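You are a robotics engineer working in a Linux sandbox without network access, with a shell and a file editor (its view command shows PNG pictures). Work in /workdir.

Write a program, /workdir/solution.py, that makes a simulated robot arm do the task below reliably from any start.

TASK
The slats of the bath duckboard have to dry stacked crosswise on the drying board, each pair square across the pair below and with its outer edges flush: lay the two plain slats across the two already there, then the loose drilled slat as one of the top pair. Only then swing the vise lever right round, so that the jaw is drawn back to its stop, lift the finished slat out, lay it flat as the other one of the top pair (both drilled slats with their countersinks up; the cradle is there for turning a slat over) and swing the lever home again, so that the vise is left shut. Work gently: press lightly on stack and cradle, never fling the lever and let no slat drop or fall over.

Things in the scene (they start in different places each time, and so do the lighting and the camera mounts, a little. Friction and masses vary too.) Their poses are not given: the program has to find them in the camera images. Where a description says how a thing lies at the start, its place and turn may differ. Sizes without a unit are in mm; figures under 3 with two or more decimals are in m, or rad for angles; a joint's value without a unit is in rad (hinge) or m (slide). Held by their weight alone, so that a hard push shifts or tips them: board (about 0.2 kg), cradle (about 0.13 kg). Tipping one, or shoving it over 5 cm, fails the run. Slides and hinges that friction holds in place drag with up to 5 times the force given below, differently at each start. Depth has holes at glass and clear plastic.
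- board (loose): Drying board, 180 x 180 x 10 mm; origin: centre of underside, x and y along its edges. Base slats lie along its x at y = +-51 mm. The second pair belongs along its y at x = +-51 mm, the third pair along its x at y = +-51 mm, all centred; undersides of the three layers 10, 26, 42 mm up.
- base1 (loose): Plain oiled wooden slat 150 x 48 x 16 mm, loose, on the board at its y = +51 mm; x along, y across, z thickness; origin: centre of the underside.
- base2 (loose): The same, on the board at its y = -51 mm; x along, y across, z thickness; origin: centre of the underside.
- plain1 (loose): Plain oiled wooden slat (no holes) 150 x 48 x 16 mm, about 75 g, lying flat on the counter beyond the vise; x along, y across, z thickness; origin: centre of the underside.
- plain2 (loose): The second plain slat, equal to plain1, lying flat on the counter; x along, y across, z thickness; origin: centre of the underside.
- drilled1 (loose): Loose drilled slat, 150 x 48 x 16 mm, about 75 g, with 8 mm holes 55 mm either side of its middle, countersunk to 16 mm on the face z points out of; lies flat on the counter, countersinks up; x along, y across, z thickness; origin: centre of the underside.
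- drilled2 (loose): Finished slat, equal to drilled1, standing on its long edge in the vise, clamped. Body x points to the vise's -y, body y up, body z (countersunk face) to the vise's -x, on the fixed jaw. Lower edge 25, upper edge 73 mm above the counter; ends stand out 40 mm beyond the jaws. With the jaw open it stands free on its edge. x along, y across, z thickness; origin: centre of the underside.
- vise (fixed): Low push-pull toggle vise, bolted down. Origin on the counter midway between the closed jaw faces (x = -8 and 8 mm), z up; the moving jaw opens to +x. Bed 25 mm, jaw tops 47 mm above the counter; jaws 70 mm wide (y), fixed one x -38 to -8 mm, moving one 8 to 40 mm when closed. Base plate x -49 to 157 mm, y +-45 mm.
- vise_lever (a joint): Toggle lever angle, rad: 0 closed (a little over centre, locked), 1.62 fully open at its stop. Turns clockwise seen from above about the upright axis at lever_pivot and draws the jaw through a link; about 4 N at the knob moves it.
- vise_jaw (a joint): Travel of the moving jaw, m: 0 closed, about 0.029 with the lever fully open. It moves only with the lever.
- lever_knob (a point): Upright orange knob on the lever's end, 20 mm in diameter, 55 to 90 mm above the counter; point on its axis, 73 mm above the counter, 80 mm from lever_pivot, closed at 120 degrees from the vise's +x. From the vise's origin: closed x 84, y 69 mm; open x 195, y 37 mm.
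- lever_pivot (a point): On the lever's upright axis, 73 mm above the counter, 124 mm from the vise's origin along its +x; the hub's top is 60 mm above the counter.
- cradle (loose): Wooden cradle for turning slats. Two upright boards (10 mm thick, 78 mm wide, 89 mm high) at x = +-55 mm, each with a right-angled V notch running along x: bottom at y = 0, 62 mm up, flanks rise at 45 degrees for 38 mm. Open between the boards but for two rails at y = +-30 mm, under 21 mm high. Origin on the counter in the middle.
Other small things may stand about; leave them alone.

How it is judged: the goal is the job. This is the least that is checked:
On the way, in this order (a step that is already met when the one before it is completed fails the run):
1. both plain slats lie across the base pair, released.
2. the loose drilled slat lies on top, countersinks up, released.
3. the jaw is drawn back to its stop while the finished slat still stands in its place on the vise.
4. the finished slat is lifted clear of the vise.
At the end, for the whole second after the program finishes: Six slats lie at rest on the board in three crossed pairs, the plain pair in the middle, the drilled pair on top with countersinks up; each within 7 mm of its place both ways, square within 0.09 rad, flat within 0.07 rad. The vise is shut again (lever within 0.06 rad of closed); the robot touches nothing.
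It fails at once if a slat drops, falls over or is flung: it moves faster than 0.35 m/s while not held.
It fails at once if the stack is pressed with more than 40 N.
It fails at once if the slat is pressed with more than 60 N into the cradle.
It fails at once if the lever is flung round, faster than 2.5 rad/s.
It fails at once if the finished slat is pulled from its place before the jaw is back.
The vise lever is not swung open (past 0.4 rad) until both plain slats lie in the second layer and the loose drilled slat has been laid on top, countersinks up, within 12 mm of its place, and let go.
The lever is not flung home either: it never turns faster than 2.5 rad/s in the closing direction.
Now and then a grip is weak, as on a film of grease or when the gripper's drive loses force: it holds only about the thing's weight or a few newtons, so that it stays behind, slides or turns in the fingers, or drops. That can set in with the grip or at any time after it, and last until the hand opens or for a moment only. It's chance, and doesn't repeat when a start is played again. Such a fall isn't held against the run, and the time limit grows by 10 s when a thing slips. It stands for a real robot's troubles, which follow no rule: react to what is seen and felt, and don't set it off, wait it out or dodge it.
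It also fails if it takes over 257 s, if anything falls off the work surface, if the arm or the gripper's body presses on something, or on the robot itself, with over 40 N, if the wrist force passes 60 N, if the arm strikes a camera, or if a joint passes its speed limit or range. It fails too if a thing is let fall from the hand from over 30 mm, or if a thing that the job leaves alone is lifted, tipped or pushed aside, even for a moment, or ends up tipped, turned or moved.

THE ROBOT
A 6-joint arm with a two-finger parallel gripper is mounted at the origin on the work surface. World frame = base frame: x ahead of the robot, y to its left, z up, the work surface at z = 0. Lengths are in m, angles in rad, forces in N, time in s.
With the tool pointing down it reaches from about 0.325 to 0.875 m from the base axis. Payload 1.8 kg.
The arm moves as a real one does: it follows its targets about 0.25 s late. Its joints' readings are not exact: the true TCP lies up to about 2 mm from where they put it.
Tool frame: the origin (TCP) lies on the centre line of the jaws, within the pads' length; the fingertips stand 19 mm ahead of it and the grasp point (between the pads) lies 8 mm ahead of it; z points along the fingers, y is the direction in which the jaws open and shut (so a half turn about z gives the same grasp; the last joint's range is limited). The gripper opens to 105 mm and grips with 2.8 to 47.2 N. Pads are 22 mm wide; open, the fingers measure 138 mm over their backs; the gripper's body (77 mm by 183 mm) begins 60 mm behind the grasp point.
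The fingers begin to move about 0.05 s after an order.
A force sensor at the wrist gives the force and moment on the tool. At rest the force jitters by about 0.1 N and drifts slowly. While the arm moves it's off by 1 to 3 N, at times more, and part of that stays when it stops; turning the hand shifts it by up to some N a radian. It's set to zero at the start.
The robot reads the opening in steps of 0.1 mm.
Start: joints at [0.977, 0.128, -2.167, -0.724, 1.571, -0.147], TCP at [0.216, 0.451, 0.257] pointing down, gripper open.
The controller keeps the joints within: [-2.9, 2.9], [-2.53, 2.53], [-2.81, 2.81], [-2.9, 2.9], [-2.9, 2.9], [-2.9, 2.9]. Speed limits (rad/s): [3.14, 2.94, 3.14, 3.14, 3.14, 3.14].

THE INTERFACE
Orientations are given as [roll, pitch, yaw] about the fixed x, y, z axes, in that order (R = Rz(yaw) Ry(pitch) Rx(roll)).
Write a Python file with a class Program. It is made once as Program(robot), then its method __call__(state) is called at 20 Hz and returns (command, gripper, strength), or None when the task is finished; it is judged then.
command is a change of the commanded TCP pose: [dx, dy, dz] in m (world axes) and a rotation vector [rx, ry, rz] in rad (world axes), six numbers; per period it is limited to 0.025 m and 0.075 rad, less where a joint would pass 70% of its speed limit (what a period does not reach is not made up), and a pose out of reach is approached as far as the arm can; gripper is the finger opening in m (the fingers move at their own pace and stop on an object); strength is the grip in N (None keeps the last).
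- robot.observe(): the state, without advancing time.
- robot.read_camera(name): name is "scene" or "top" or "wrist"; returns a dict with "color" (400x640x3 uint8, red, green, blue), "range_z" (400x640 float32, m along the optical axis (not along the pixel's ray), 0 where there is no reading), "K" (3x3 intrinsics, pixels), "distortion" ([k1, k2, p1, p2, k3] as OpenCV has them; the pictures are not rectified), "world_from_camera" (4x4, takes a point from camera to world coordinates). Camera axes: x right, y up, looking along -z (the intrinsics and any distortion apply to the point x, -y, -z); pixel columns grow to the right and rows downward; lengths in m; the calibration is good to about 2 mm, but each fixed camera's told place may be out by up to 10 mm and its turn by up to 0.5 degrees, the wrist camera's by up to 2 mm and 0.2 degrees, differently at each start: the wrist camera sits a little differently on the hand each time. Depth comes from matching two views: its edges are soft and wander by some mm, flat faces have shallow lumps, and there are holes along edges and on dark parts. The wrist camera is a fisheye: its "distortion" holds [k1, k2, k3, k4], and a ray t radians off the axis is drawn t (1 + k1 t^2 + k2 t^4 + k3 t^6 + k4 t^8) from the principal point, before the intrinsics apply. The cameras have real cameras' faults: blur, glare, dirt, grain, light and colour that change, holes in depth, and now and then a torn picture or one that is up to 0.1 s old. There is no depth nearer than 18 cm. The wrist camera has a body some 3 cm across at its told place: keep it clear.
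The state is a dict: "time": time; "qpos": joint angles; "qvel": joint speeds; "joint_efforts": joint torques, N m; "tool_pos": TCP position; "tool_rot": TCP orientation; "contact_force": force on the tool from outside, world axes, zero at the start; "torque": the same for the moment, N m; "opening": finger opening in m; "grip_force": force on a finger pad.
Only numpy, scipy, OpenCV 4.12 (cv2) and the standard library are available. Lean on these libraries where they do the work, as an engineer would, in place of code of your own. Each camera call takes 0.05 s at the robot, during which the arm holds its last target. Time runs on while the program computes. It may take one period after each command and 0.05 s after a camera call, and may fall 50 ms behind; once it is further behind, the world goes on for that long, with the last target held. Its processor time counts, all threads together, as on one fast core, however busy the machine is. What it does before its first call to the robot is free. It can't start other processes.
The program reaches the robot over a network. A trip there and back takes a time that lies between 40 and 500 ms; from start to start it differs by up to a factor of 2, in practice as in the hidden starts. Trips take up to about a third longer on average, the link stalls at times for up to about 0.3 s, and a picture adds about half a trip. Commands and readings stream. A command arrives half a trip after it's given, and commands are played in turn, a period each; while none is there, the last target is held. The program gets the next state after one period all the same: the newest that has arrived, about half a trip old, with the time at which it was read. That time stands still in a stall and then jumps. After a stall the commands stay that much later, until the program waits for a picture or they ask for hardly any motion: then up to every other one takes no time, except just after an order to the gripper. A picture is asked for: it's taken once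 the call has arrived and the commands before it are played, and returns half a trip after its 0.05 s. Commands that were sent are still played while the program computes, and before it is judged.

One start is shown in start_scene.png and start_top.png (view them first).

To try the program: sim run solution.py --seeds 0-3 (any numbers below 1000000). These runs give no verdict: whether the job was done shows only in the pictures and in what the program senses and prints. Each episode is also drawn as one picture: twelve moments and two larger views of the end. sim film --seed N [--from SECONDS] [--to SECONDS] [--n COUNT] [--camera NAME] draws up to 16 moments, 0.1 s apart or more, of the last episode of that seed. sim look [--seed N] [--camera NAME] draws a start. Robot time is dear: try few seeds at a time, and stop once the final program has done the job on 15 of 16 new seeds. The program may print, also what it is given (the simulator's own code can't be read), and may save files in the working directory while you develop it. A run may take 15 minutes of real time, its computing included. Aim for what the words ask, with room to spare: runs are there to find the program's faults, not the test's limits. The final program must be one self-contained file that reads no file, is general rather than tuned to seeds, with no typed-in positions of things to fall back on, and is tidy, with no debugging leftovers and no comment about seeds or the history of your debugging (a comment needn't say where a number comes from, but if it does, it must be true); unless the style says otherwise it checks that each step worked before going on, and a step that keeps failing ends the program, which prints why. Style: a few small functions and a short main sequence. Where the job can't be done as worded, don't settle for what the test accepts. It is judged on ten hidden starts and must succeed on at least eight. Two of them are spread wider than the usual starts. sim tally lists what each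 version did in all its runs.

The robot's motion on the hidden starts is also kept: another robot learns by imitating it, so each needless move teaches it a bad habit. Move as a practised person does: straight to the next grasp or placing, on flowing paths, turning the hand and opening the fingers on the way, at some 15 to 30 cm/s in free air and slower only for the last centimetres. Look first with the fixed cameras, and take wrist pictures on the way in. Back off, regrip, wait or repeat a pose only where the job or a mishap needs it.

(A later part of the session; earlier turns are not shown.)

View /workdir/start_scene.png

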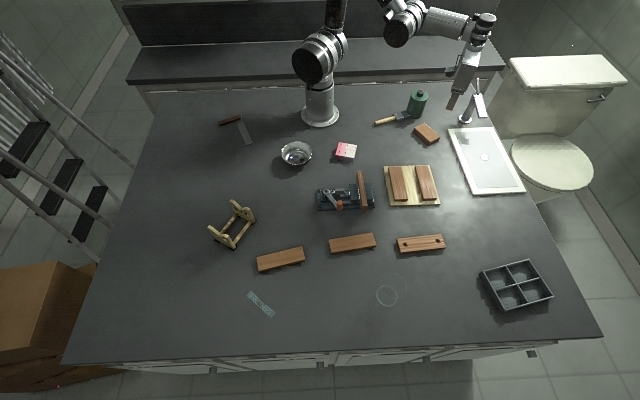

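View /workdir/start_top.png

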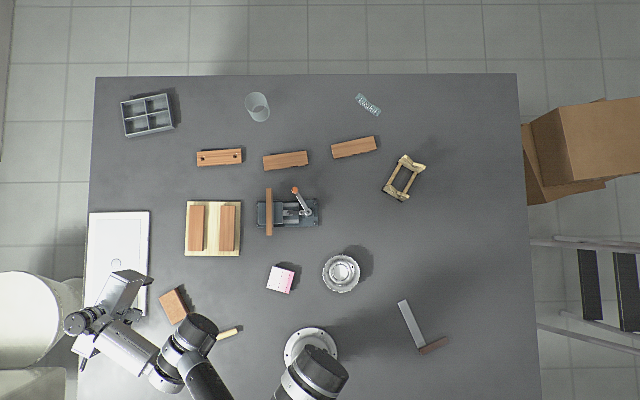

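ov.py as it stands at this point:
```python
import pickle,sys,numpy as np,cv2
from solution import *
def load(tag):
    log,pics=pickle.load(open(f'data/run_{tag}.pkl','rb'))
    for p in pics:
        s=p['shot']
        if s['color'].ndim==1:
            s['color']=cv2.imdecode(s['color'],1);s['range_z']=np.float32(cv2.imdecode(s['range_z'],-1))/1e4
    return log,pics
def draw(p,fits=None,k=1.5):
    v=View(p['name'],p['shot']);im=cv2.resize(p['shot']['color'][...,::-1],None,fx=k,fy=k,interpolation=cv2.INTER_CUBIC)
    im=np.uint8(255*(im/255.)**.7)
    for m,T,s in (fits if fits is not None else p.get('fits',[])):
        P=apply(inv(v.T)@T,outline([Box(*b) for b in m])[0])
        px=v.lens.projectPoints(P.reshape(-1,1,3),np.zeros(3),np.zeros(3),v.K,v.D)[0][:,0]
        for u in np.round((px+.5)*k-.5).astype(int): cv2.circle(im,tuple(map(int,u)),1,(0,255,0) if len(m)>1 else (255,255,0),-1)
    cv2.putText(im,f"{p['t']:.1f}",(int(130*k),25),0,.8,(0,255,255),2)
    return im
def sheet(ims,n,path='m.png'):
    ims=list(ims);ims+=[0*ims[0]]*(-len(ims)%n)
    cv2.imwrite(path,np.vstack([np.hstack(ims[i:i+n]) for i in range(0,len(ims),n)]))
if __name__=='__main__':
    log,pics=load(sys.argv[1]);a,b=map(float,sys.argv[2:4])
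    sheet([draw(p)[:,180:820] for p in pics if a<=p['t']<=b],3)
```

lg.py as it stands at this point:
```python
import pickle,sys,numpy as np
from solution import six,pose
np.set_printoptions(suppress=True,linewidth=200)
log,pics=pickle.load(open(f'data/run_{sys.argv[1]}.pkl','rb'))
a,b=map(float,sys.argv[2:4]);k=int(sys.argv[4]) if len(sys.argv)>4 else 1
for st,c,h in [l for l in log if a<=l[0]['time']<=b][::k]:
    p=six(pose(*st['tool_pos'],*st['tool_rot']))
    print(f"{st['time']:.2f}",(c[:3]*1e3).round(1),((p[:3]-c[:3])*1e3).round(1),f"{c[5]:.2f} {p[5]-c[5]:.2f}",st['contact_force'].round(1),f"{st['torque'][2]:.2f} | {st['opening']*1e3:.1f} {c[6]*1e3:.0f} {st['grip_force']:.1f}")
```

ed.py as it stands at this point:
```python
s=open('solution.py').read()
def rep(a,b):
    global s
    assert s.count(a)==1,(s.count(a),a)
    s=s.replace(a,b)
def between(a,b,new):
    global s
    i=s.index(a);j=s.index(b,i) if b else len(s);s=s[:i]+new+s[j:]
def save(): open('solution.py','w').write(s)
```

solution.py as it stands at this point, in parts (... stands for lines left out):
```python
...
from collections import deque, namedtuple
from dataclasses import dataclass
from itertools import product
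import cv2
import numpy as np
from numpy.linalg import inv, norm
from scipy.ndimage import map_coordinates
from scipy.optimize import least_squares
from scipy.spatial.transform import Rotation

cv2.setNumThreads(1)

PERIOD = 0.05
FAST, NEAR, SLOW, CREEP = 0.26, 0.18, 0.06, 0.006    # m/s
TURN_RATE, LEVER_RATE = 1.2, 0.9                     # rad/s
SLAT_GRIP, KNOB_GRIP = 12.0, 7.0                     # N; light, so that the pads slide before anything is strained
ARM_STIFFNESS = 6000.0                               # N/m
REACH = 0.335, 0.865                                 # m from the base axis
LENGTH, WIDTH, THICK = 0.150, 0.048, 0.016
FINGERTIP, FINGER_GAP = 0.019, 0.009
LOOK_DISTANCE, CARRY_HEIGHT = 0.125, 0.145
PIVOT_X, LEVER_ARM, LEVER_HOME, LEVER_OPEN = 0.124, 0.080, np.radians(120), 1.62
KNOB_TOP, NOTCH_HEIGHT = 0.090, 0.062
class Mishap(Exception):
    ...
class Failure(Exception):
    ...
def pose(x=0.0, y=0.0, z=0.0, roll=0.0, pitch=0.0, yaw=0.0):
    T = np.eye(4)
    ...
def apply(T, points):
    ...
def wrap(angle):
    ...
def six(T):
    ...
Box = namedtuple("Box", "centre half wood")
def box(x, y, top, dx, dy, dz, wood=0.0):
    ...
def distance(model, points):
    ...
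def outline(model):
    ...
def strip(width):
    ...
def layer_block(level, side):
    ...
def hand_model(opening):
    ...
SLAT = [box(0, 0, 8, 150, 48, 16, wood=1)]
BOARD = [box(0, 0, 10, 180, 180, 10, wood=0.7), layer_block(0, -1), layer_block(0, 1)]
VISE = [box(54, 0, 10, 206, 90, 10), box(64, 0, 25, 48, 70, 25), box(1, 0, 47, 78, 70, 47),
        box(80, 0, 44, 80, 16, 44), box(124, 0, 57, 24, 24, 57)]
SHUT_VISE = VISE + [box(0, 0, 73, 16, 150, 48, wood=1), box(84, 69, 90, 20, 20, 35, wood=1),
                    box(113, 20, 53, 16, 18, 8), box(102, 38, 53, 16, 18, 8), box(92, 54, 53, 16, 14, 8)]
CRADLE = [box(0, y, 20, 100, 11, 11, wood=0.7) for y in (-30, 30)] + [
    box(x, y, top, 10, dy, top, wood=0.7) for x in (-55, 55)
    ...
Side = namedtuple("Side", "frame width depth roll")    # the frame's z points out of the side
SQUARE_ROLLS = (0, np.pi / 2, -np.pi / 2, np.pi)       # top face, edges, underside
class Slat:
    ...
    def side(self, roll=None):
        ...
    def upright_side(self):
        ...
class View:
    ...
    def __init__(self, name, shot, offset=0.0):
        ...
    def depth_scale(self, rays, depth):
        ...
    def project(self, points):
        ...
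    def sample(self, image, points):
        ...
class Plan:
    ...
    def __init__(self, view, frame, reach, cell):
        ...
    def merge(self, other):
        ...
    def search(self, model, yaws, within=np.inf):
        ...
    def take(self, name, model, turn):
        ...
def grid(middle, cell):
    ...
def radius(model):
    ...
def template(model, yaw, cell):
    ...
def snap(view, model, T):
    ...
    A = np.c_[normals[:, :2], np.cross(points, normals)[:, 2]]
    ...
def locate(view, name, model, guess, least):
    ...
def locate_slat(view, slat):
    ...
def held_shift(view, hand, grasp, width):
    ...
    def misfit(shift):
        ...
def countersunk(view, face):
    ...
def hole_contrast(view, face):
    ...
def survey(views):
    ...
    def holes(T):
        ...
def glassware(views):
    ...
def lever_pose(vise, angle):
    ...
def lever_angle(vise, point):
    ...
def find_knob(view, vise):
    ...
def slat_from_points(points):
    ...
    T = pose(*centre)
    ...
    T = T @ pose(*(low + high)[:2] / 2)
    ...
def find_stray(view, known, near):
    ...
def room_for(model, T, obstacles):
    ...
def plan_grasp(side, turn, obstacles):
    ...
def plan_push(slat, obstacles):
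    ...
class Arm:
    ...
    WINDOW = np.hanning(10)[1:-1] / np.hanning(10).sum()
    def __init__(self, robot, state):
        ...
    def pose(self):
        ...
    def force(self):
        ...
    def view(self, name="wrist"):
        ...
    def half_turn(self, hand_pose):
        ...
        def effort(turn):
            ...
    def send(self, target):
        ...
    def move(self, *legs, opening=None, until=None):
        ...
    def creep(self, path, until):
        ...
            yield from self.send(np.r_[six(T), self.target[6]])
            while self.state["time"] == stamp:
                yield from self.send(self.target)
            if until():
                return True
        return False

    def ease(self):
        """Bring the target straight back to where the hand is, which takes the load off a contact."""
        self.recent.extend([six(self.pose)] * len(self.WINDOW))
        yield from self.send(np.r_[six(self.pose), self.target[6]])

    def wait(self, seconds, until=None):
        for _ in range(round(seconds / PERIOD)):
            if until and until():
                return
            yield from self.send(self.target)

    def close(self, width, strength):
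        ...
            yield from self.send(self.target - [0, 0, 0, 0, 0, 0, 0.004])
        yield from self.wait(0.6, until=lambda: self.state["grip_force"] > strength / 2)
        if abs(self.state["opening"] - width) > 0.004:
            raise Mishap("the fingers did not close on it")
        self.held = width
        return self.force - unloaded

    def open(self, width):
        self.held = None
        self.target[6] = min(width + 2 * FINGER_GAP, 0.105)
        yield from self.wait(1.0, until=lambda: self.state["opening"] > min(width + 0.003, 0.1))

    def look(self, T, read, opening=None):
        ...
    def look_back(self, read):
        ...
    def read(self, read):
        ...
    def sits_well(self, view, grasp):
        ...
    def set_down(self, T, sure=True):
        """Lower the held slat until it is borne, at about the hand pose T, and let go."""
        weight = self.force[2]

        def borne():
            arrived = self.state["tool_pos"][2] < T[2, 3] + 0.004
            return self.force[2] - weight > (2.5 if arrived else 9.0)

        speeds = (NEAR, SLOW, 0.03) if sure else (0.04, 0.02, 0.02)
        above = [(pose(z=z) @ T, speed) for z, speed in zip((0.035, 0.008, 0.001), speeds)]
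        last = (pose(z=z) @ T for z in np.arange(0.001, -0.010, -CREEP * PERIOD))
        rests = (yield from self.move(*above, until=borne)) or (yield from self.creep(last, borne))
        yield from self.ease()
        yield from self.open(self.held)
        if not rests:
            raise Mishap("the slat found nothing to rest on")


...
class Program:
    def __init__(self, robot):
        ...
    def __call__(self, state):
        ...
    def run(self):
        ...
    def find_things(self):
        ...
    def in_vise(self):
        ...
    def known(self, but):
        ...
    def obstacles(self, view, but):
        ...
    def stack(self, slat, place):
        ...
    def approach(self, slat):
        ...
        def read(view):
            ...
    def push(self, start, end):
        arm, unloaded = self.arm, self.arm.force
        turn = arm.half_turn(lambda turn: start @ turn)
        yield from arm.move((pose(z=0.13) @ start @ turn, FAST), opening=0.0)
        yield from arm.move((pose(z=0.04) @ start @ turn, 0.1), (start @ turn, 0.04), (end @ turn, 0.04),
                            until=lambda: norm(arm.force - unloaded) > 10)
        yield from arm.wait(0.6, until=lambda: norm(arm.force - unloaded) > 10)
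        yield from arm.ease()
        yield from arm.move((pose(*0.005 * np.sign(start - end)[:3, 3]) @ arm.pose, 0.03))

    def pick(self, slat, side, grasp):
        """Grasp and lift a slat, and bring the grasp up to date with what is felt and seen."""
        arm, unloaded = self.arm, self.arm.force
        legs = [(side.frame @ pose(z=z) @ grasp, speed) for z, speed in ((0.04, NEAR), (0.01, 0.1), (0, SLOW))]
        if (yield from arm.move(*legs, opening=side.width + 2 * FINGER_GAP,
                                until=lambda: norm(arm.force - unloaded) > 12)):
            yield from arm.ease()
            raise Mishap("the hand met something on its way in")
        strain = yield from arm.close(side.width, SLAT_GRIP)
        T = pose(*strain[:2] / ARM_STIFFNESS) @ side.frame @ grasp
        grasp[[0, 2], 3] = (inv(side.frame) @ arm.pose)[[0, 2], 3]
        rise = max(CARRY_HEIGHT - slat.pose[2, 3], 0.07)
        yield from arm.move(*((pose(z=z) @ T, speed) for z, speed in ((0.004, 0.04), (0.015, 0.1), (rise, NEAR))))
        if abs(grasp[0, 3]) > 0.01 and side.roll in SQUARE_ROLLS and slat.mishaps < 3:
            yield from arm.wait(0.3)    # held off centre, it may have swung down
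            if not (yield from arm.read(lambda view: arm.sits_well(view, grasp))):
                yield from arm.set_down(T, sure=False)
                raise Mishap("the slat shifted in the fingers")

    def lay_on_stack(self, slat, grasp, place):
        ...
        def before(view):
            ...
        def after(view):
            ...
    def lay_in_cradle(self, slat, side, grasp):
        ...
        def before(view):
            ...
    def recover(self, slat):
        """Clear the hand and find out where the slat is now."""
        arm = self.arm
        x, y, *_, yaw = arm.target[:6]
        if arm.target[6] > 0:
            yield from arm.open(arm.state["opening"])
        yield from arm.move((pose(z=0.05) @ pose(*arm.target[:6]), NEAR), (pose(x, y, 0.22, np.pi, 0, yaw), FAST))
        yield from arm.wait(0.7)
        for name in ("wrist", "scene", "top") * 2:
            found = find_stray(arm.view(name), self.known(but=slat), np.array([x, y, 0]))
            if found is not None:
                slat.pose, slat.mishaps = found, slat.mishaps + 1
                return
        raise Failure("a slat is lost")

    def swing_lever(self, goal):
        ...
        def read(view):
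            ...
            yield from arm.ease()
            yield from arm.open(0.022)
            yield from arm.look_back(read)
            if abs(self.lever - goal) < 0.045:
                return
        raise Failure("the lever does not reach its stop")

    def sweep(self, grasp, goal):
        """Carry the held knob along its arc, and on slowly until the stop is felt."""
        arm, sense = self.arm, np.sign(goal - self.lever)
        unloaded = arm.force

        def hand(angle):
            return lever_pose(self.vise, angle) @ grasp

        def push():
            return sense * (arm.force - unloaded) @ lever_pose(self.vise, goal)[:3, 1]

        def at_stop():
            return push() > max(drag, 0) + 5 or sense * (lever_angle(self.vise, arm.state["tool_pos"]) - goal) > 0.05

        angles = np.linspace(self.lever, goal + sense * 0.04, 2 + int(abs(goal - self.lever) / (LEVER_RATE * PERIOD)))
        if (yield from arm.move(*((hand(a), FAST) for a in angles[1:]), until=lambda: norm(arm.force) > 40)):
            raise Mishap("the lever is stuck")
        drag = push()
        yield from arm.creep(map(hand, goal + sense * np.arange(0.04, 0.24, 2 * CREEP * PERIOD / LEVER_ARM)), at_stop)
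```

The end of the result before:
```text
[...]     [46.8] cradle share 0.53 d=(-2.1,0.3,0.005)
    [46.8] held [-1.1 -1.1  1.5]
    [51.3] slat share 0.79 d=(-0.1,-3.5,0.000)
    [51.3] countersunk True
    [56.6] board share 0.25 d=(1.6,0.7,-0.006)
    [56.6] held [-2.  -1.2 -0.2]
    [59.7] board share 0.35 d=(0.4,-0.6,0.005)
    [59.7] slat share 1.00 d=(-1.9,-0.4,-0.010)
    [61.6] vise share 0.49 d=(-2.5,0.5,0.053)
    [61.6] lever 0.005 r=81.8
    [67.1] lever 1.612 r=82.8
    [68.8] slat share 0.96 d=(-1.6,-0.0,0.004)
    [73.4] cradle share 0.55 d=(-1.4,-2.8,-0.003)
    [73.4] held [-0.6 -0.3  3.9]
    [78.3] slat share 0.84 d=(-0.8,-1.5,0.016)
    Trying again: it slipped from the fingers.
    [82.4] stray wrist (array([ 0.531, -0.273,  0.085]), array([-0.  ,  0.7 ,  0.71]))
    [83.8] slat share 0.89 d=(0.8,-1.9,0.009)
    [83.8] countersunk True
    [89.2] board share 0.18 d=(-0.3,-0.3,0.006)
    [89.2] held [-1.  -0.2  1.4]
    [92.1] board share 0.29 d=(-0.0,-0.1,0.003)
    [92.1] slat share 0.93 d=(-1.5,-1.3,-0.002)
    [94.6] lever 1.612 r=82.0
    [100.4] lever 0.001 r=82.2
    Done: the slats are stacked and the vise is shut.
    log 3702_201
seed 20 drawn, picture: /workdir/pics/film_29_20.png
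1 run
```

```bash
cd /workdir; cat > pl.py <<'E'
from ov import *
log,pics=load(sys.argv[1])
t=np.array([l[0]['time'] for l in log]);P=np.array([l[0]['tool_pos'] for l in log]);F=np.array([norm(l[0]['contact_force']) for l in log])
k=np.r_[True,np.diff(t)>0];t,P,F=t[k],P[k],F[k];v=norm(np.gradient(P,t,axis=0),axis=1)
n=int(t[-1]//40)+1;im=np.full((350*n,1900,3),255,np.uint8)
for r in range(n):
  a,b=40*r,40*r+40
  for y,s,c in ((v,1000,(0,0,255)),(P[:,2],1000,(255,0,0)),(F,10,(0,150,0))):
    cv2.polylines(im,[np.int32(np.c_[(t-a)*47,340+350*r-y*s][(t>=a)&(t<b)])],False,c,1)
  for x in range(a,b): cv2.putText(im,str(x),((x-a)*47,350+350*r),0,.35,0)
cv2.imwrite('m2.png',im);print(t[F.argmax()],F.max())
E
python3 pl.py 3702_201;python3 - <<'E'
from ov import *
log,pics=load('3702_201');sheet([draw(p,k=1) for p in pics if round(p['t'],1) in (32.4,38.6,43.3,56.6,89.2,92.1)],3)
E
```

View /workdir/m2.png

View /workdir/m.png

```text
66.275 42.26745827583947
```

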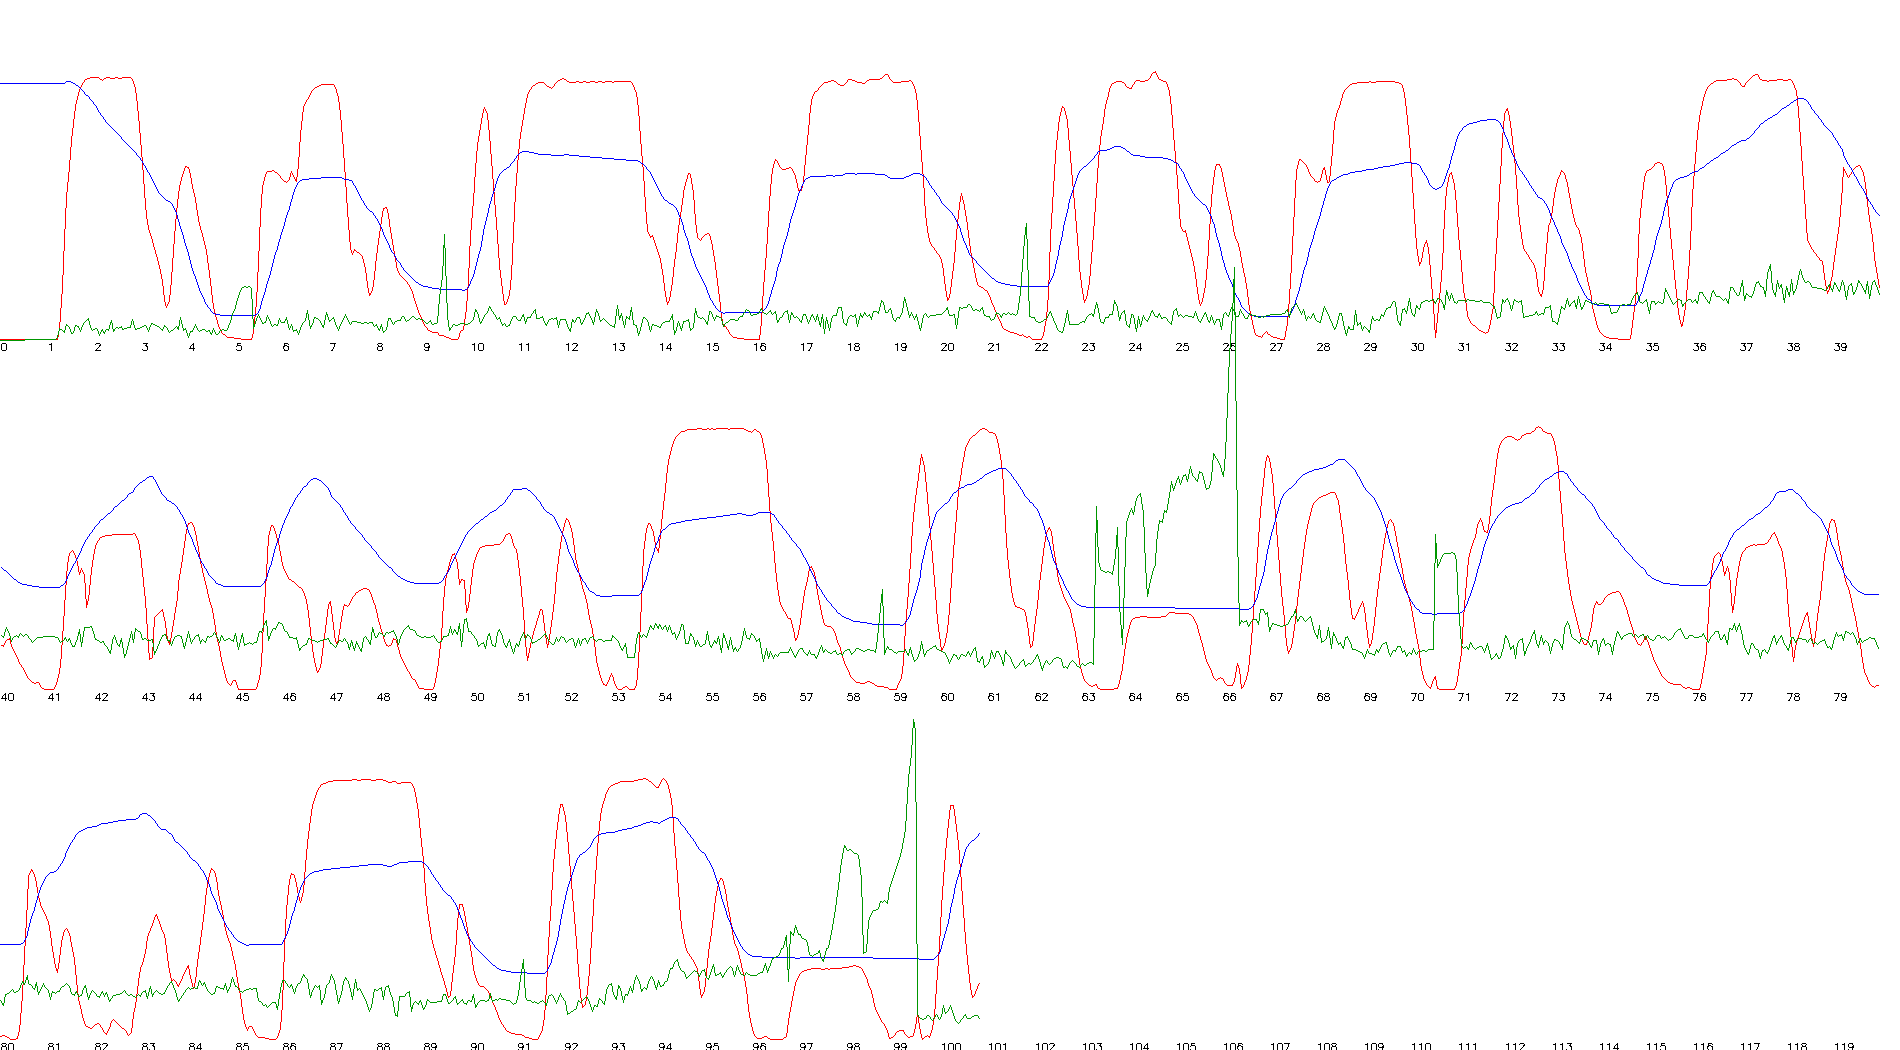

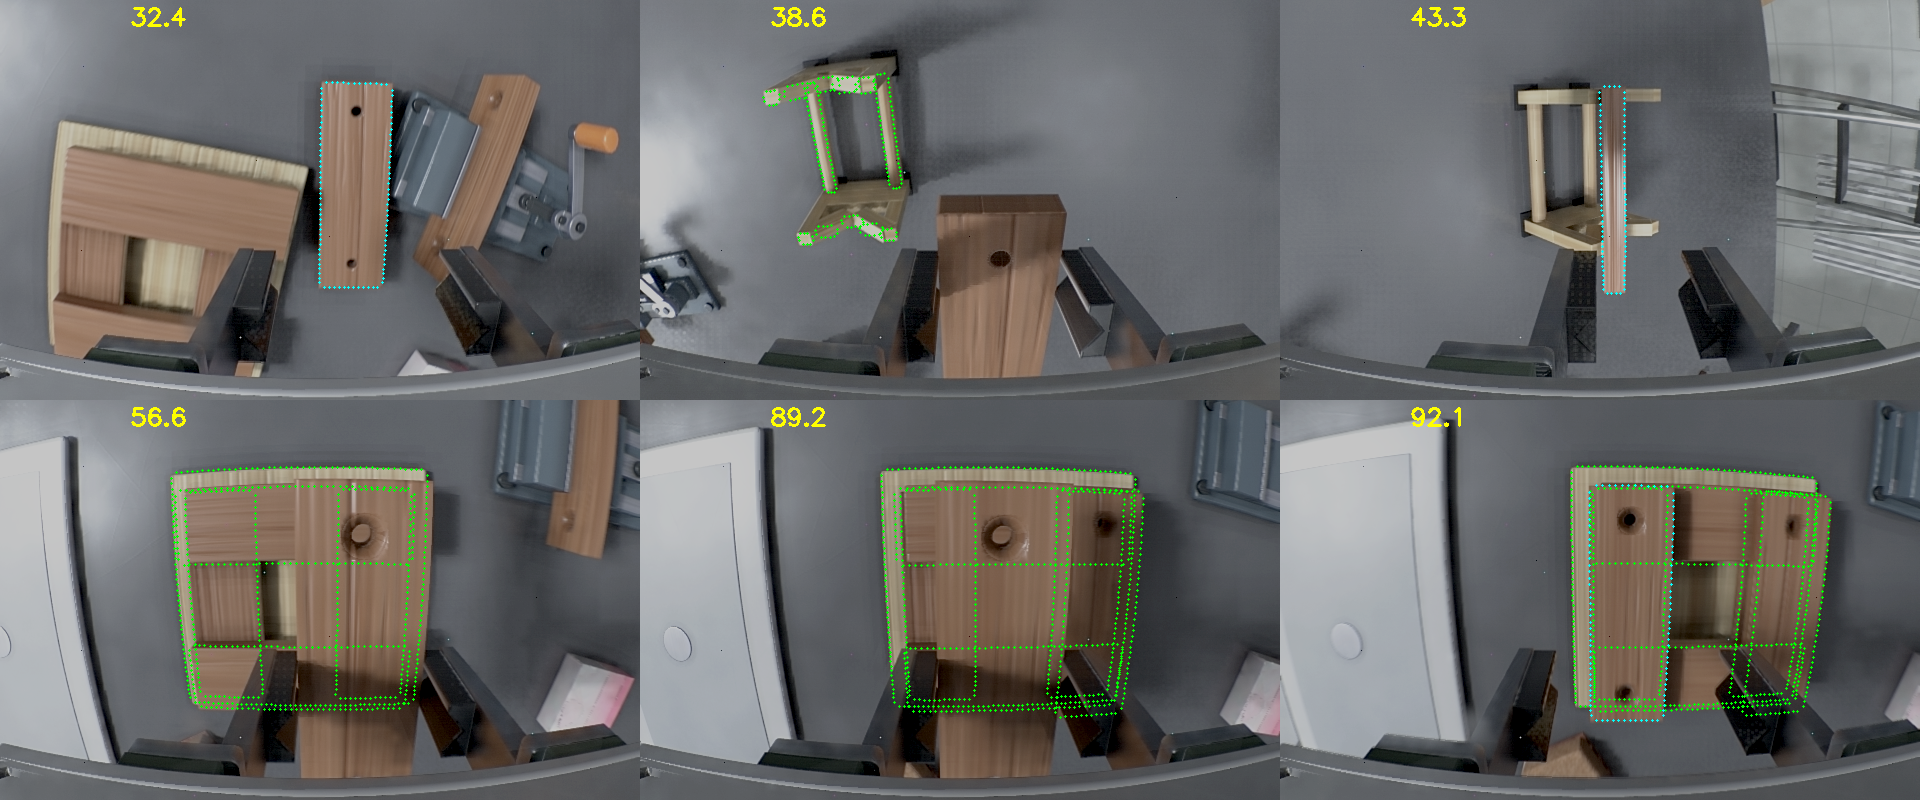

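```bash
cd /workdir; python3 lg.py 3702_201 74.4 76.1;echo; python3 lg.py 3702_201 48.2 49.2 2; echo;python3 lg.py 3702_201 62.9 63.4 2; python3 lg.py 3702_201 65.1 66.5;echo; python3 lg.py 3702_201 95.9 96.3 2;python3 lg.py 3702_201 98.2 99.5;  python3 lg.py 3702_201 79.6 80.9 2
```

```text
74.41 [ 523.1 -291.2  123.7] [-15.5  18.9  26.5] -0.28 0.01 [ 3.7 -4.5  0.6] 0.08 | 16.0 2 12.0
74.45 [ 523.1 -291.2  120.7] [-13.2  16.3  27.2] -0.28 0.01 [ 4.7 -2.8  0.2] 0.07 | 16.0 2 12.0
74.51 [ 523.1 -291.2  117.7] [-10.2  12.8  27. ] -0.28 0.01 [ 3.4 -3.7 -0.4] 0.06 | 16.0 2 12.0
74.55 [ 523.1 -291.2  114.7] [-8.3 10.4 27.6] -0.28 0.01 [ 3.7 -3.9 -0.2] 0.05 | 16.0 2 12.0
74.61 [ 523.1 -291.2  111.7] [-6.1  7.4 27.2] -0.28 0.01 [ 3.5 -4.2  0.3] 0.05 | 16.0 2 12.0
74.65 [ 523.1 -291.2  110.3] [-5.   5.7 26.1] -0.28 0.00 [ 4.  -4.   0.2] 0.04 | 16.0 2 12.0
74.71 [ 523.1 -291.2  108.9] [-3.7  4.  24.1] -0.28 0.00 [ 4.1 -3.9  0.4] 0.05 | 16.0 2 12.0
74.75 [ 523.1 -291.2  107.5] [-3.1  3.2 23.1] -0.28 0.00 [ 3.8 -3.8  0.4] 0.05 | 16.0 2 12.0
74.80 [ 523.1 -291.2  106.1] [-2.5  2.6 21.9] -0.28 -0.00 [ 4.2 -3.7  0.3] 0.06 | 16.0 2 12.0
74.86 [ 523.1 -291.2  104.7] [-1.7  2.1 20.8] -0.28 -0.00 [ 2.7 -4.4  0.7] 0.05 | 16.0 2 12.0
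74.91 [ 523.1 -291.2  104.7] [-1.1  1.6 18.7] -0.28 -0.00 [ 3.8 -3.9  0.1] 0.05 | 16.0 2 12.0
74.96 [ 523.1 -291.2  104.4] [-0.8  1.6 16.7] -0.28 -0.00 [ 4.2 -3.7 -0.1] 0.04 | 16.0 2 12.0
75.00 [ 523.1 -291.2  104.1] [-0.9  1.8 14.9] -0.28 -0.00 [ 3.3 -3.8  0.4] 0.04 | 16.0 2 12.0
75.06 [ 523.1 -291.2  103.8] [-1.3  2.4 12.1] -0.28 -0.00 [ 3.3 -4.2  0.8] 0.06 | 16.0 2 12.0
75.11 [ 523.1 -291.2  103.5] [-1.2  2.4 10.1] -0.28 -0.00 [ 3.1 -4.   0.1] 0.06 | 16.0 2 12.0
75.16 [ 523.1 -291.2  103.2] [-0.7  1.9  8.7] -0.28 -0.00 [ 3.3 -3.7  0.2] 0.05 | 16.0 2 12.0
75.21 [ 523.1 -291.2  102.9] [-0.3  1.4  7.6] -0.28 -0.00 [ 3.5 -3.7 -0.3] 0.05 | 16.0 2 12.0
75.26 [ 523.1 -291.2  102.6] [-0.   1.   6.7] -0.28 -0.00 [ 3.3 -4.3 -0. ] 0.05 | 16.0 2 12.0
75.31 [ 523.1 -291.2  102.3] [0.2 0.7 6. ] -0.28 -0.00 [ 3.5 -4.1  0.2] 0.05 | 16.0 2 12.0
75.36 [ 523.1 -291.2  102. ] [0.4 0.4 5.5] -0.28 -0.00 [ 3.3 -4.   0.2] 0.04 | 16.0 2 12.0
75.41 [ 523.1 -291.2  101.7] [0.6 0.2 5.2] -0.28 -0.00 [ 3.5 -4.   0.2] 0.05 | 16.0 2 12.0
75.46 [ 523.1 -291.2  101.4] [0.8 0.  5.1] -0.28 -0.00 [ 3.6 -3.7  0.1] 0.05 | 16.0 2 12.0
75.50 [ 523.1 -291.2  101.1] [ 0.8 -0.1  5.1] -0.28 -0.00 [ 3.6 -3.5  0.2] 0.05 | 16.0 2 12.0
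75.56 [ 523.1 -291.2  100.8] [ 1.  -0.3  5. ] -0.28 -0.00 [ 3.5 -3.8  0.4] 0.05 | 16.0 2 12.0
75.61 [ 523.1 -291.2  100.5] [ 1.1 -0.4  5.1] -0.28 -0.00 [ 3.1 -4.3  1.1] 0.06 | 16.0 2 12.0
75.66 [ 524.3 -291.7  105.4] [0. 0. 0.] -0.28 0.00 [ 3.2 -4.6  1.6] 0.08 | 16.0 2 12.0
75.70 [ 524.3 -291.7  105.4] [ 0.1 -0.2 -0.2] -0.28 -0.00 [ 3.1 -4.6  2. ] 0.08 | 16.0 34 12.0
75.76 [ 524.3 -291.7  105.4] [ 0.1 -0.3 -0.5] -0.28 -0.00 [ 3.2 -4.8  2.2] 0.08 | 16.0 34 12.0
75.81 [ 524.3 -291.7  105.4] [ 0.2 -0.3 -0.7] -0.28 -0.00 [ 3.6 -4.4  1. ] 0.04 | 16.2 34 0.1
75.86 [ 523.4 -295.2  108.8] [ 1.1  3.2 -4.2] -0.28 -0.00 [ 3.4 -3.7  1.1] 0.04 | 21.2 34 0.0
75.91 [ 522.4 -298.7  112.1] [ 2.1  6.7 -7.5] -0.28 -0.00 [ 3.5 -3.7  0.9] 0.05 | 28.6 34 0.0
75.95 [ 521.5 -302.1  115.4] [  3.1  10.1 -10.7] -0.28 -0.00 [ 3.7 -3.8  1.3] 0.05 | 31.8 34 0.0
76.01 [ 520.5 -305.6  118.8] [  4.1  13.6 -14. ] -0.28 -0.00 [ 3.6 -3.9  1.2] 0.05 | 33.4 34 0.0
76.05 [ 518.9 -311.2  124.7] [  5.8  19.3 -20. ] -0.28 -0.00 [ 3.5 -3.7  1.1] 0.05 | 33.7 34 0.0

48.23 [ 521.  -293.4  104.7] [-2.1  2.5 20.3] -0.27 -0.00 [ 3.6 -4.4 -0.1] 0.05 | 16.0 2 12.0
48.33 [ 521.  -293.4  104.4] [-1.   1.8 16.9] -0.27 -0.00 [ 3.5 -4.6  0.8] 0.04 | 16.0 2 12.0
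48.43 [ 521.  -293.4  103.8] [-1.4  2.6 12. ] -0.27 -0.00 [ 2.9 -4.3  0.2] 0.05 | 16.0 2 12.0
48.52 [ 521.  -293.4  103.2] [-0.9  2.1  8.9] -0.27 -0.00 [ 3.3 -4.   0.5] 0.05 | 16.0 2 12.0
48.62 [ 521.  -293.4  102.6] [-0.1  1.   6.9] -0.27 -0.00 [ 3.4 -4.8  2. ] 0.07 | 16.0 2 12.0
48.73 [ 521.4 -293.1  107.6] [0. 0. 0.] -0.27 0.00 [ 3.1 -4.9  1.7] 0.08 | 16.0 2 12.0
48.83 [ 521.4 -293.1  107.6] [ 0.3 -0.4 -1.1] -0.27 -0.00 [ 3.1 -4.5  2. ] 0.08 | 16.0 34 12.0
48.93 [ 520.5 -296.6  110.8] [ 1.3  3.1 -4.7] -0.28 -0.00 [ 3.3 -4.1  1.2] 0.05 | 21.2 34 0.0
49.03 [ 518.8 -303.6  117.1] [  3.1  10.1 -10.9] -0.28 -0.00 [ 3.5 -3.9  1.1] 0.05 | 32.2 34 0.0
49.13 [ 516.3 -312.8  126.2] [  5.6  19.3 -20. ] -0.28 -0.00 [ 3.4 -3.9  0.8] 0.05 | 33.7 34 0.0

62.92 [513.7  66.2  81. ] [ 0.7 -2.9  4.9] 0.40 -0.01 [ 2.2 -0.5 -0.4] 0.06 | 40.0 36 0.0
63.02 [513.7  66.2  81. ] [ 0.4 -1.2  2.3] 0.40 -0.00 [ 2.6 -0.1 -0.2] 0.05 | 40.0 28 0.0
63.12 [513.7  66.2  81. ] [ 0.6 -0.4  2. ] 0.40 -0.00 [ 2.4 -0.3 -0.4] 0.06 | 35.8 20 0.0
63.23 [513.7  66.2  81. ] [0.7 0.2 1.9] 0.40 -0.00 [ 2.7 -0.4 -0.2] 0.05 | 27.5 12 0.0
63.33 [515.   62.7  81. ] [-0.5  3.2  1.8] 0.35 0.05 [  8.7 -15.4  -4.9] 0.06 | 19.9 8 8.2
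65.12 [464.5 -40.9  81. ] [34.2 24.1  0.8] -1.26 0.46 [18.6 -8.   3.3] 0.06 | 19.8 8 7.0
65.17 [463.9 -41.1  81. ] [32.1 21.7  0.7] -1.27 0.42 [18.9 -9.8  3. ] 0.07 | 19.8 8 7.0
65.22 [463.4 -41.2  81. ] [29.8 19.3  0.6] -1.27 0.38 [ 18.4 -10.9   2.7] 0.06 | 19.8 8 7.0
65.28 [462.8 -41.4  81. ] [27.3 17.1  0.6] -1.28 0.34 [ 17.5 -10.9   3.5] 0.07 | 19.8 8 7.0
65.33 [462.2 -41.6  81. ] [24.9 15.   0.5] -1.29 0.30 [ 17.9 -12.7   4.1] 0.08 | 19.8 8 7.0
65.37 [461.6 -41.7  81. ] [22.9 13.5  0.5] -1.30 0.27 [ 17.1 -12.4   3.6] 0.07 | 19.8 8 7.0
65.42 [461.1 -41.9  81. ] [19.8 11.4  0.5] -1.30 0.23 [ 16.4 -13.3   2. ] 0.08 | 19.8 8 7.0
65.47 [460.5 -42.1  81. ] [17.5  9.9  0.5] -1.31 0.20 [ 15.4 -13.5   3.8] 0.08 | 19.8 8 7.0
65.53 [459.9 -42.2  81. ] [15.4  8.6  0.4] -1.32 0.17 [ 15.9 -14.2   4.8] 0.07 | 19.8 8 7.0
65.58 [459.3 -42.4  81. ] [13.7  7.7  0.4] -1.33 0.15 [ 15.  -14.7   5.2] 0.07 | 19.8 8 7.0
65.62 [458.7 -42.5  81. ] [12.4  7.   0.4] -1.33 0.13 [ 14.3 -14.3   4.5] 0.06 | 19.8 8 7.0
65.67 [458.2 -42.6  81. ] [11.5  6.5  0.4] -1.34 0.12 [ 13.4 -14.1   4.8] 0.06 | 19.8 8 7.0
65.72 [457.6 -42.8  81. ] [10.9  6.1  0.4] -1.35 0.11 [ 12.9 -14.8   4.9] 0.06 | 19.8 8 7.0
65.78 [457.  -42.9  81. ] [10.5  5.9  0.4] -1.36 0.10 [ 13.4 -15.5   5.6] 0.06 | 19.8 8 7.0
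65.83 [456.4 -43.   81. ] [10.4  5.8  0.5] -1.36 0.10 [ 19.  -14.2   0.9] 0.07 | 19.8 8 7.0
65.88 [455.8 -43.1  81. ] [10.5  5.8  0.5] -1.37 0.10 [ 20.4 -10.9  -1.3] 0.09 | 20.8 8 7.0
65.92 [455.2 -43.3  81. ] [10.6  5.8  0.5] -1.38 0.10 [ 20.2 -10.6  -0.6] 0.08 | 22.0 8 7.0
65.97 [454.6 -43.4  81. ] [10.6  5.9  0.4] -1.39 0.10 [ 19.9 -10.2   0.5] 0.08 | 23.2 8 7.0
66.03 [454.  -43.5  81. ] [10.6  5.9  0.4] -1.39 0.10 [19.2 -9.2  1.6] 0.08 | 24.4 8 7.0
66.08 [453.4 -43.6  81. ] [10.7  6.   0.4] -1.40 0.10 [22.4 -7.5 -0.6] 0.13 | 25.1 8 8.9
66.12 [464.  -37.5  81.5] [0. 0. 0.] -1.31 0.00 [26.7 -8.  -5. ] 0.13 | 25.4 8 11.0
66.17 [463.9 -37.5  86.5] [-0.1  0.  -5. ] -1.31 -0.00 [31.5 -7.2 -8.8] 0.14 | 25.7 40 13.1
66.22 [463.9 -37.5  91.5] [-0.3  0.1 -9.9] -1.32 -0.01 [ 34.9  -6.7 -12. ] 0.15 | 26.0 40 15.0
66.28 [463.8 -37.5  96.5] [ -0.5   0.1 -14.9] -1.32 -0.02 [ 38.4  -6.7 -16.4] 0.17 | 26.4 40 17.0
66.33 [463.8 -37.5 109.4] [ -1.2  -0.  -28. ] -1.32 -0.02 [ 11.7 -10.1   0.3] 0.08 | 28.7 40 3.2
66.38 [463.8 -37.5 122.3] [ -2.8   0.5 -41.7] -1.32 -0.02 [ 3.4 -5.4  0.4] 0.09 | 35.0 40 0.0
66.42 [463.8 -37.5 135.1] [ -2.9   0.5 -54.6] -1.32 -0.01 [ 4.2 -5.5  0.6] 0.12 | 38.3 40 0.0
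66.47 [463.8 -37.5 148. ] [ -3.    0.5 -67.5] -1.32 -0.01 [ 3.8 -5.6  0. ] 0.12 | 39.2 40 0.0

95.93 [468.1 -39.6  81. ] [0.5 0.4 4. ] -1.21 0.00 [ 3.9 -5.3 -0.4] 0.12 | 40.0 36 0.0
96.03 [468.1 -39.6  81. ] [0.5 0.5 2.3] -1.21 0.00 [ 3.7 -5.2 -0.3] 0.12 | 39.7 28 0.0
96.12 [468.1 -39.6  81. ] [0.7 0.5 2.1] -1.21 0.00 [ 3.7 -5.4 -0.1] 0.12 | 34.2 20 0.0
96.23 [468.1 -39.6  81. ] [0.7 0.5 1.9] -1.21 0.00 [ 4.  -5.4 -0.2] 0.12 | 25.8 12 0.0
98.23 [511.7  70.5  81. ] [  6.8 -33.1   1.6] 0.46 -0.36 [16.5 -5.3 -7. ] 0.13 | 19.8 8 7.0
98.28 [511.4  71.1  81. ] [  6.9 -30.6   1.6] 0.46 -0.33 [16.7 -4.1 -6.6] 0.12 | 19.8 8 7.0
98.33 [511.2  71.6  81. ] [  6.8 -27.5   1.6] 0.47 -0.29 [14.6 -4.4 -5.3] 0.13 | 19.8 8 7.0
98.38 [510.9  72.2  81. ] [  6.7 -24.5   1.5] 0.48 -0.25 [ 7.1 -4.7 -1.4] 0.11 | 19.8 8 7.0
98.43 [510.6  72.7  81. ] [  6.3 -21.2   1.4] 0.49 -0.21 [-4.2 -5.7  5.4] 0.05 | 19.8 8 7.0
98.48 [510.3  73.2  81. ] [  6.1 -18.8   1.3] 0.49 -0.18 [-6.1 -6.   8.1] 0.02 | 19.8 8 7.0
98.53 [510.   73.7  81. ] [  5.8 -16.8   1.1] 0.50 -0.16 [-4.1 -6.7  9.9] 0.03 | 19.8 8 7.0
98.58 [509.7  74.3  81. ] [  5.5 -15.2   1. ] 0.51 -0.14 [-2.9 -6.4 10.9] 0.03 | 19.8 8 7.0
98.63 [509.5  74.8  81. ] [  5.4 -14.    0.9] 0.52 -0.12 [-2.1 -5.5 11.5] 0.03 | 19.8 8 7.0
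98.68 [509.2  75.3  81. ] [  5.2 -13.2   0.7] 0.52 -0.11 [-1.7 -5.  12.1] 0.03 | 19.8 8 7.0
98.73 [508.9  75.8  81. ] [  5.2 -12.7   0.6] 0.53 -0.11 [-1.2 -5.  12.9] 0.03 | 19.8 8 7.0
98.78 [508.5  76.3  81. ] [  5.2 -12.5   0.6] 0.54 -0.10 [-2.2 -5.3 12.5] 0.02 | 19.8 8 7.0
98.83 [508.2  76.9  81. ] [  5.2 -12.2   0.6] 0.55 -0.10 [-1.6 -5.3 12.9] 0.02 | 19.8 8 7.0
98.88 [507.9  77.4  81. ] [  5.3 -12.1   0.5] 0.55 -0.10 [-0.4 -5.  12.7] 0.01 | 19.8 8 7.0
98.93 [507.6  77.9  81. ] [  5.4 -12.5   0.5] 0.56 -0.10 [  2.6 -12.1   8.8] -0.05 | 19.9 8 7.0
98.98 [507.3  78.4  81. ] [  5.7 -13.    0.6] 0.57 -0.10 [  4.1 -13.5   7.7] -0.03 | 19.9 8 7.0
99.03 [507.   78.9  81. ] [  5.9 -13.5   0.6] 0.58 -0.10 [  5.  -14.4   6.8] -0.02 | 20.0 8 7.0
99.08 [506.6  79.4  81. ] [  6.  -13.7   0.5] 0.58 -0.10 [  4.3 -14.9   7.6] -0.04 | 20.8 8 7.0
99.13 [506.3  79.9  81. ] [  6.1 -13.9   0.5] 0.59 -0.10 [  3.6 -15.6   8.7] -0.05 | 21.6 8 7.0
99.17 [506.   80.4  81. ] [  6.2 -14.    0.5] 0.60 -0.10 [  3.3 -15.7   9.9] -0.06 | 22.4 8 7.0
99.22 [505.6  80.9  81. ] [  6.2 -14.2   0.5] 0.61 -0.10 [  2.4 -16.4  11.1] -0.08 | 23.4 8 6.9
99.28 [505.3  81.4  81. ] [  6.3 -14.2   0.4] 0.61 -0.10 [  1.5 -17.   12.3] -0.11 | 24.4 8 6.9
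99.33 [511.5  67.   81.5] [0. 0. 0.] 0.52 0.00 [  7.  -23.6   8.9] -0.08 | 24.0 8 11.2
99.38 [511.5  67.   81.5] [-0.  -0.1  0. ] 0.52 0.01 [  9.8 -26.4   5.4] -0.07 | 23.6 40 13.2
99.43 [511.5  67.   81.5] [-0.  -0.3  0.1] 0.52 0.01 [ 13.4 -29.    1.9] -0.05 | 23.2 40 15.2
99.47 [511.5  67.   81.5] [ 0.  -0.5  0.1] 0.52 0.02 [ 14.2 -27.5  -1.2] -0.04 | 22.8 40 15.0
79.62 [ 531.6 -261.5   94.1] [-0.2  3.5  2. ] -0.27 0.00 [ 3.8 -1.3 -2.5] 0.10 | 66.0 58 0.0
79.72 [ 531.6 -261.5   94.1] [-0.8  2.   1.1] -0.27 0.00 [ 4.  -1.7 -2.6] 0.10 | 63.1 50 0.0
79.83 [ 531.6 -261.5   94.1] [-0.9  1.3  1. ] -0.27 0.00 [ 4.2 -1.7 -2.5] 0.10 | 55.8 42 0.0
79.92 [ 531.6 -261.5   94.1] [-0.9  1.1  1. ] -0.27 0.00 [ 2.7 -3.2  2. ] -0.01 | 48.5 34 2.4
80.02 [ 531.4 -261.5   98.1] [-0.5  0.8 -2.9] -0.27 0.00 [ 3.6 -1.2 -1.1] -0.00 | 47.9 34 12.0
80.12 [ 531.4 -261.5  109.1] [ -0.1   0.6 -13.9] -0.27 0.00 [ 3.9 -1.8 -1.5] 0.07 | 47.9 34 6.7
80.22 [ 531.4 -261.5  127.5] [  0.1   0.5 -32.3] -0.27 0.00 [ 4.1 -1.4 -2.2] 0.06 | 48.0 34 1.7
80.32 [ 531.4 -261.5  145.8] [  0.2   0.5 -50.7] -0.27 0.00 [ 3.9 -1.9 -1.9] 0.08 | 48.0 34 1.7
80.42 [ 531.4 -261.5  164.1] [  0.2   0.6 -68.9] -0.27 0.00 [ 4.  -1.5 -2.6] 0.07 | 48.0 34 1.7
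80.52 [ 524.  -236.8  164.6] [  7.8 -24.2 -65.7] -0.26 -0.01 [ 3.8 -1.5 -3.7] 0.09 | 48.0 34 1.7
80.62 [ 520.3 -224.4  164.8] [ 13.4 -37.2 -52.9] -0.25 -0.01 [ 5.3 -0.2 -2. ] 0.10 | 41.2 59 0.2
80.72 [ 520.3 -224.4  164.8] [ 14.7 -37.7 -34.4] -0.25 -0.01 [ 4.2 -0.9 -2.6] 0.11 | 35.2 59 0.0
80.83 [ 520.3 -224.4  173.2] [ 13.3 -36.7 -27.2] -0.25 -0.01 [ 3.8 -2.  -1.4] 0.12 | 48.1 59 0.0
```

```bash
cd /workdir; python3 - <<'E'
from ed import *
rep("= 12.0, 7.0 ","= 10.0, 7.0 ")
between("    def ease(self","    def wait(",'''    def ease(self):
        """Bring the target straight back to where the hand is, which takes the load off a contact."""
        self.recent.extend([six(self.pose)] * len(self.WINDOW))
        yield from self.send(np.r_[six(self.pose), self.target[6]])

''')
between("    def open(self","    def look(",'''    def let_go(self):
        self.held, width = None, min(self.state["opening"], 0.085)
        self.target[6] = width + 2 * FINGER_GAP
        yield from self.ease()
        yield from self.wait(1.0, until=lambda: self.state["opening"] > width + 0.003)

''')
rep('''        weight = self.force[2]

        def borne():
            arrived = self.state["tool_pos"][2] < T[2, 3] + 0.004
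            return self.force[2] - weight > (2.5 if arrived else 9.0)
''','''        hanging = [self.force[2]]

        def borne():
            height, force = self.state["tool_pos"][2] - T[2, 3], self.force[2]
            if height > 0.008:
                hanging.append(force)
            return force - hanging[0] > 9 or (height < 0.004 and force - np.median(hanging[-9:]) > 3)
''')
rep('''        yield from self.ease()
        yield from self.open(self.held)
''','''        yield from self.let_go()
''')
rep('''            yield from arm.ease()
            yield from arm.open(0.022)
''','''            yield from arm.let_go()
''')
rep('''        if arm.target[6] > 0:
            yield from arm.open(arm.state["opening"])
''','''        if 0 < arm.target[6] < arm.state["opening"] - 0.002 and arm.state["grip_force"] > 0.5:
            yield from arm.let_go()
''')
between("    def sweep(",None,'''    def sweep(self, grasp, goal):
        """Carry the held knob along its arc, and on slowly until the stop forces the fingers apart."""
        arm, sense = self.arm, np.sign(goal - self.lever)
        shut = [arm.state["opening"]]

        def hand(angle):
            return lever_pose(self.vise, angle) @ grasp

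        def at_stop():
            beyond = sense * (lever_angle(self.vise, arm.state["tool_pos"]) - goal)
            shut.append(arm.state["opening"])
            return beyond > 0.06 or (beyond > -0.04 and shut[-1] > min(shut[-6:]) + 0.0003)

        angles = np.linspace(self.lever, goal + sense * 0.04, 2 + int(abs(goal - self.lever) / (LEVER_RATE * PERIOD)))
        if (yield from arm.move(*((hand(a), FAST) for a in angles[1:]), until=lambda: norm(arm.force) > 40)):
            raise Mishap("the lever is stuck")
        yield from arm.creep(map(hand, goal + sense * np.arange(0.04, 0.28, 2 * CREEP * PERIOD / LEVER_ARM)), at_stop)
''')
save()
E
cat solution.py hooks.py > dev.py; cat >> dev.py <<'E'
VERBOSE=False
def run(self):
    self.find_things()
    a,b=self.slats[:2];arm=self.arm
    side,grasp=yield from self.approach(a)
    yield from self.pick(a,side,grasp)
    face=pose(-.1,0,.026,yaw=np.pi/2);face=face@arm.half_turn(lambda t:self.board@face@t@grasp)
    self.board=yield from arm.look(pose(z=.1)@self.board@pose(.07)@face@grasp,lambda v:locate(v,"board",self.pile,self.board,.1))
    yield from arm.set_down(self.board@face@pose(z=.008)@grasp) if 0 else arm.move((self.board@face@pose(z=.04)@grasp,.1),(self.board@face@pose(z=.003)@grasp,.05))
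    yield from arm.wait(.8)
    yield from arm.let_go()
    yield from arm.move((pose(z=.1)@arm.pose,.2))
    yield from self.recover(a)
    yield from self.stack(a,layer_block(1,-1))
    global plan_grasp
    real=plan_grasp;n=[0]
    def plan_grasp(*x):
        n[0]+=1
        return None if n[0]<3 else real(*x)
    yield from self.stack(b,layer_block(1,1))
_P.run=run
E
sim run dev.py --seeds 23
```

```text
seed 23: ran (40.71 s, 1.16 s of it while the program computed)
  peaks (forces smoothed over 0.04 s; joint_speed as a share of its limit): {'wrist_N': 5.74, 'joint_speed': 0.43}
  printed:
    [13.7] stray wrist (array([0.632, 0.291, 0.014]), array([0.  , 0.27, 0.96]))
    [14.6] grasp roll 0 (array([0.  , 0.  , 0.01]), np.float64(0.0))
    [22.4] grasp roll -0.0 (array([-0.0074,  0.    ,  0.0098]), np.float64(0.39))
    Trying again: the slat was wedged in and had to be pushed free.
    [29.7] stray wrist None
    [29.7] stray scene (array([0.672, 0.205, 0.005]), array([0.  , 0.02, 1.  ]))
    [31.8] grasp roll 0 (array([-0.0074,  0.    ,  0.0128]), np.float64(0.39))
    [35.8] held [ 1.1 -0.3 -6.3]
    log 3773_559
seed 23 drawn, picture: /workdir/pics/film_30_23.png
1 run
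```

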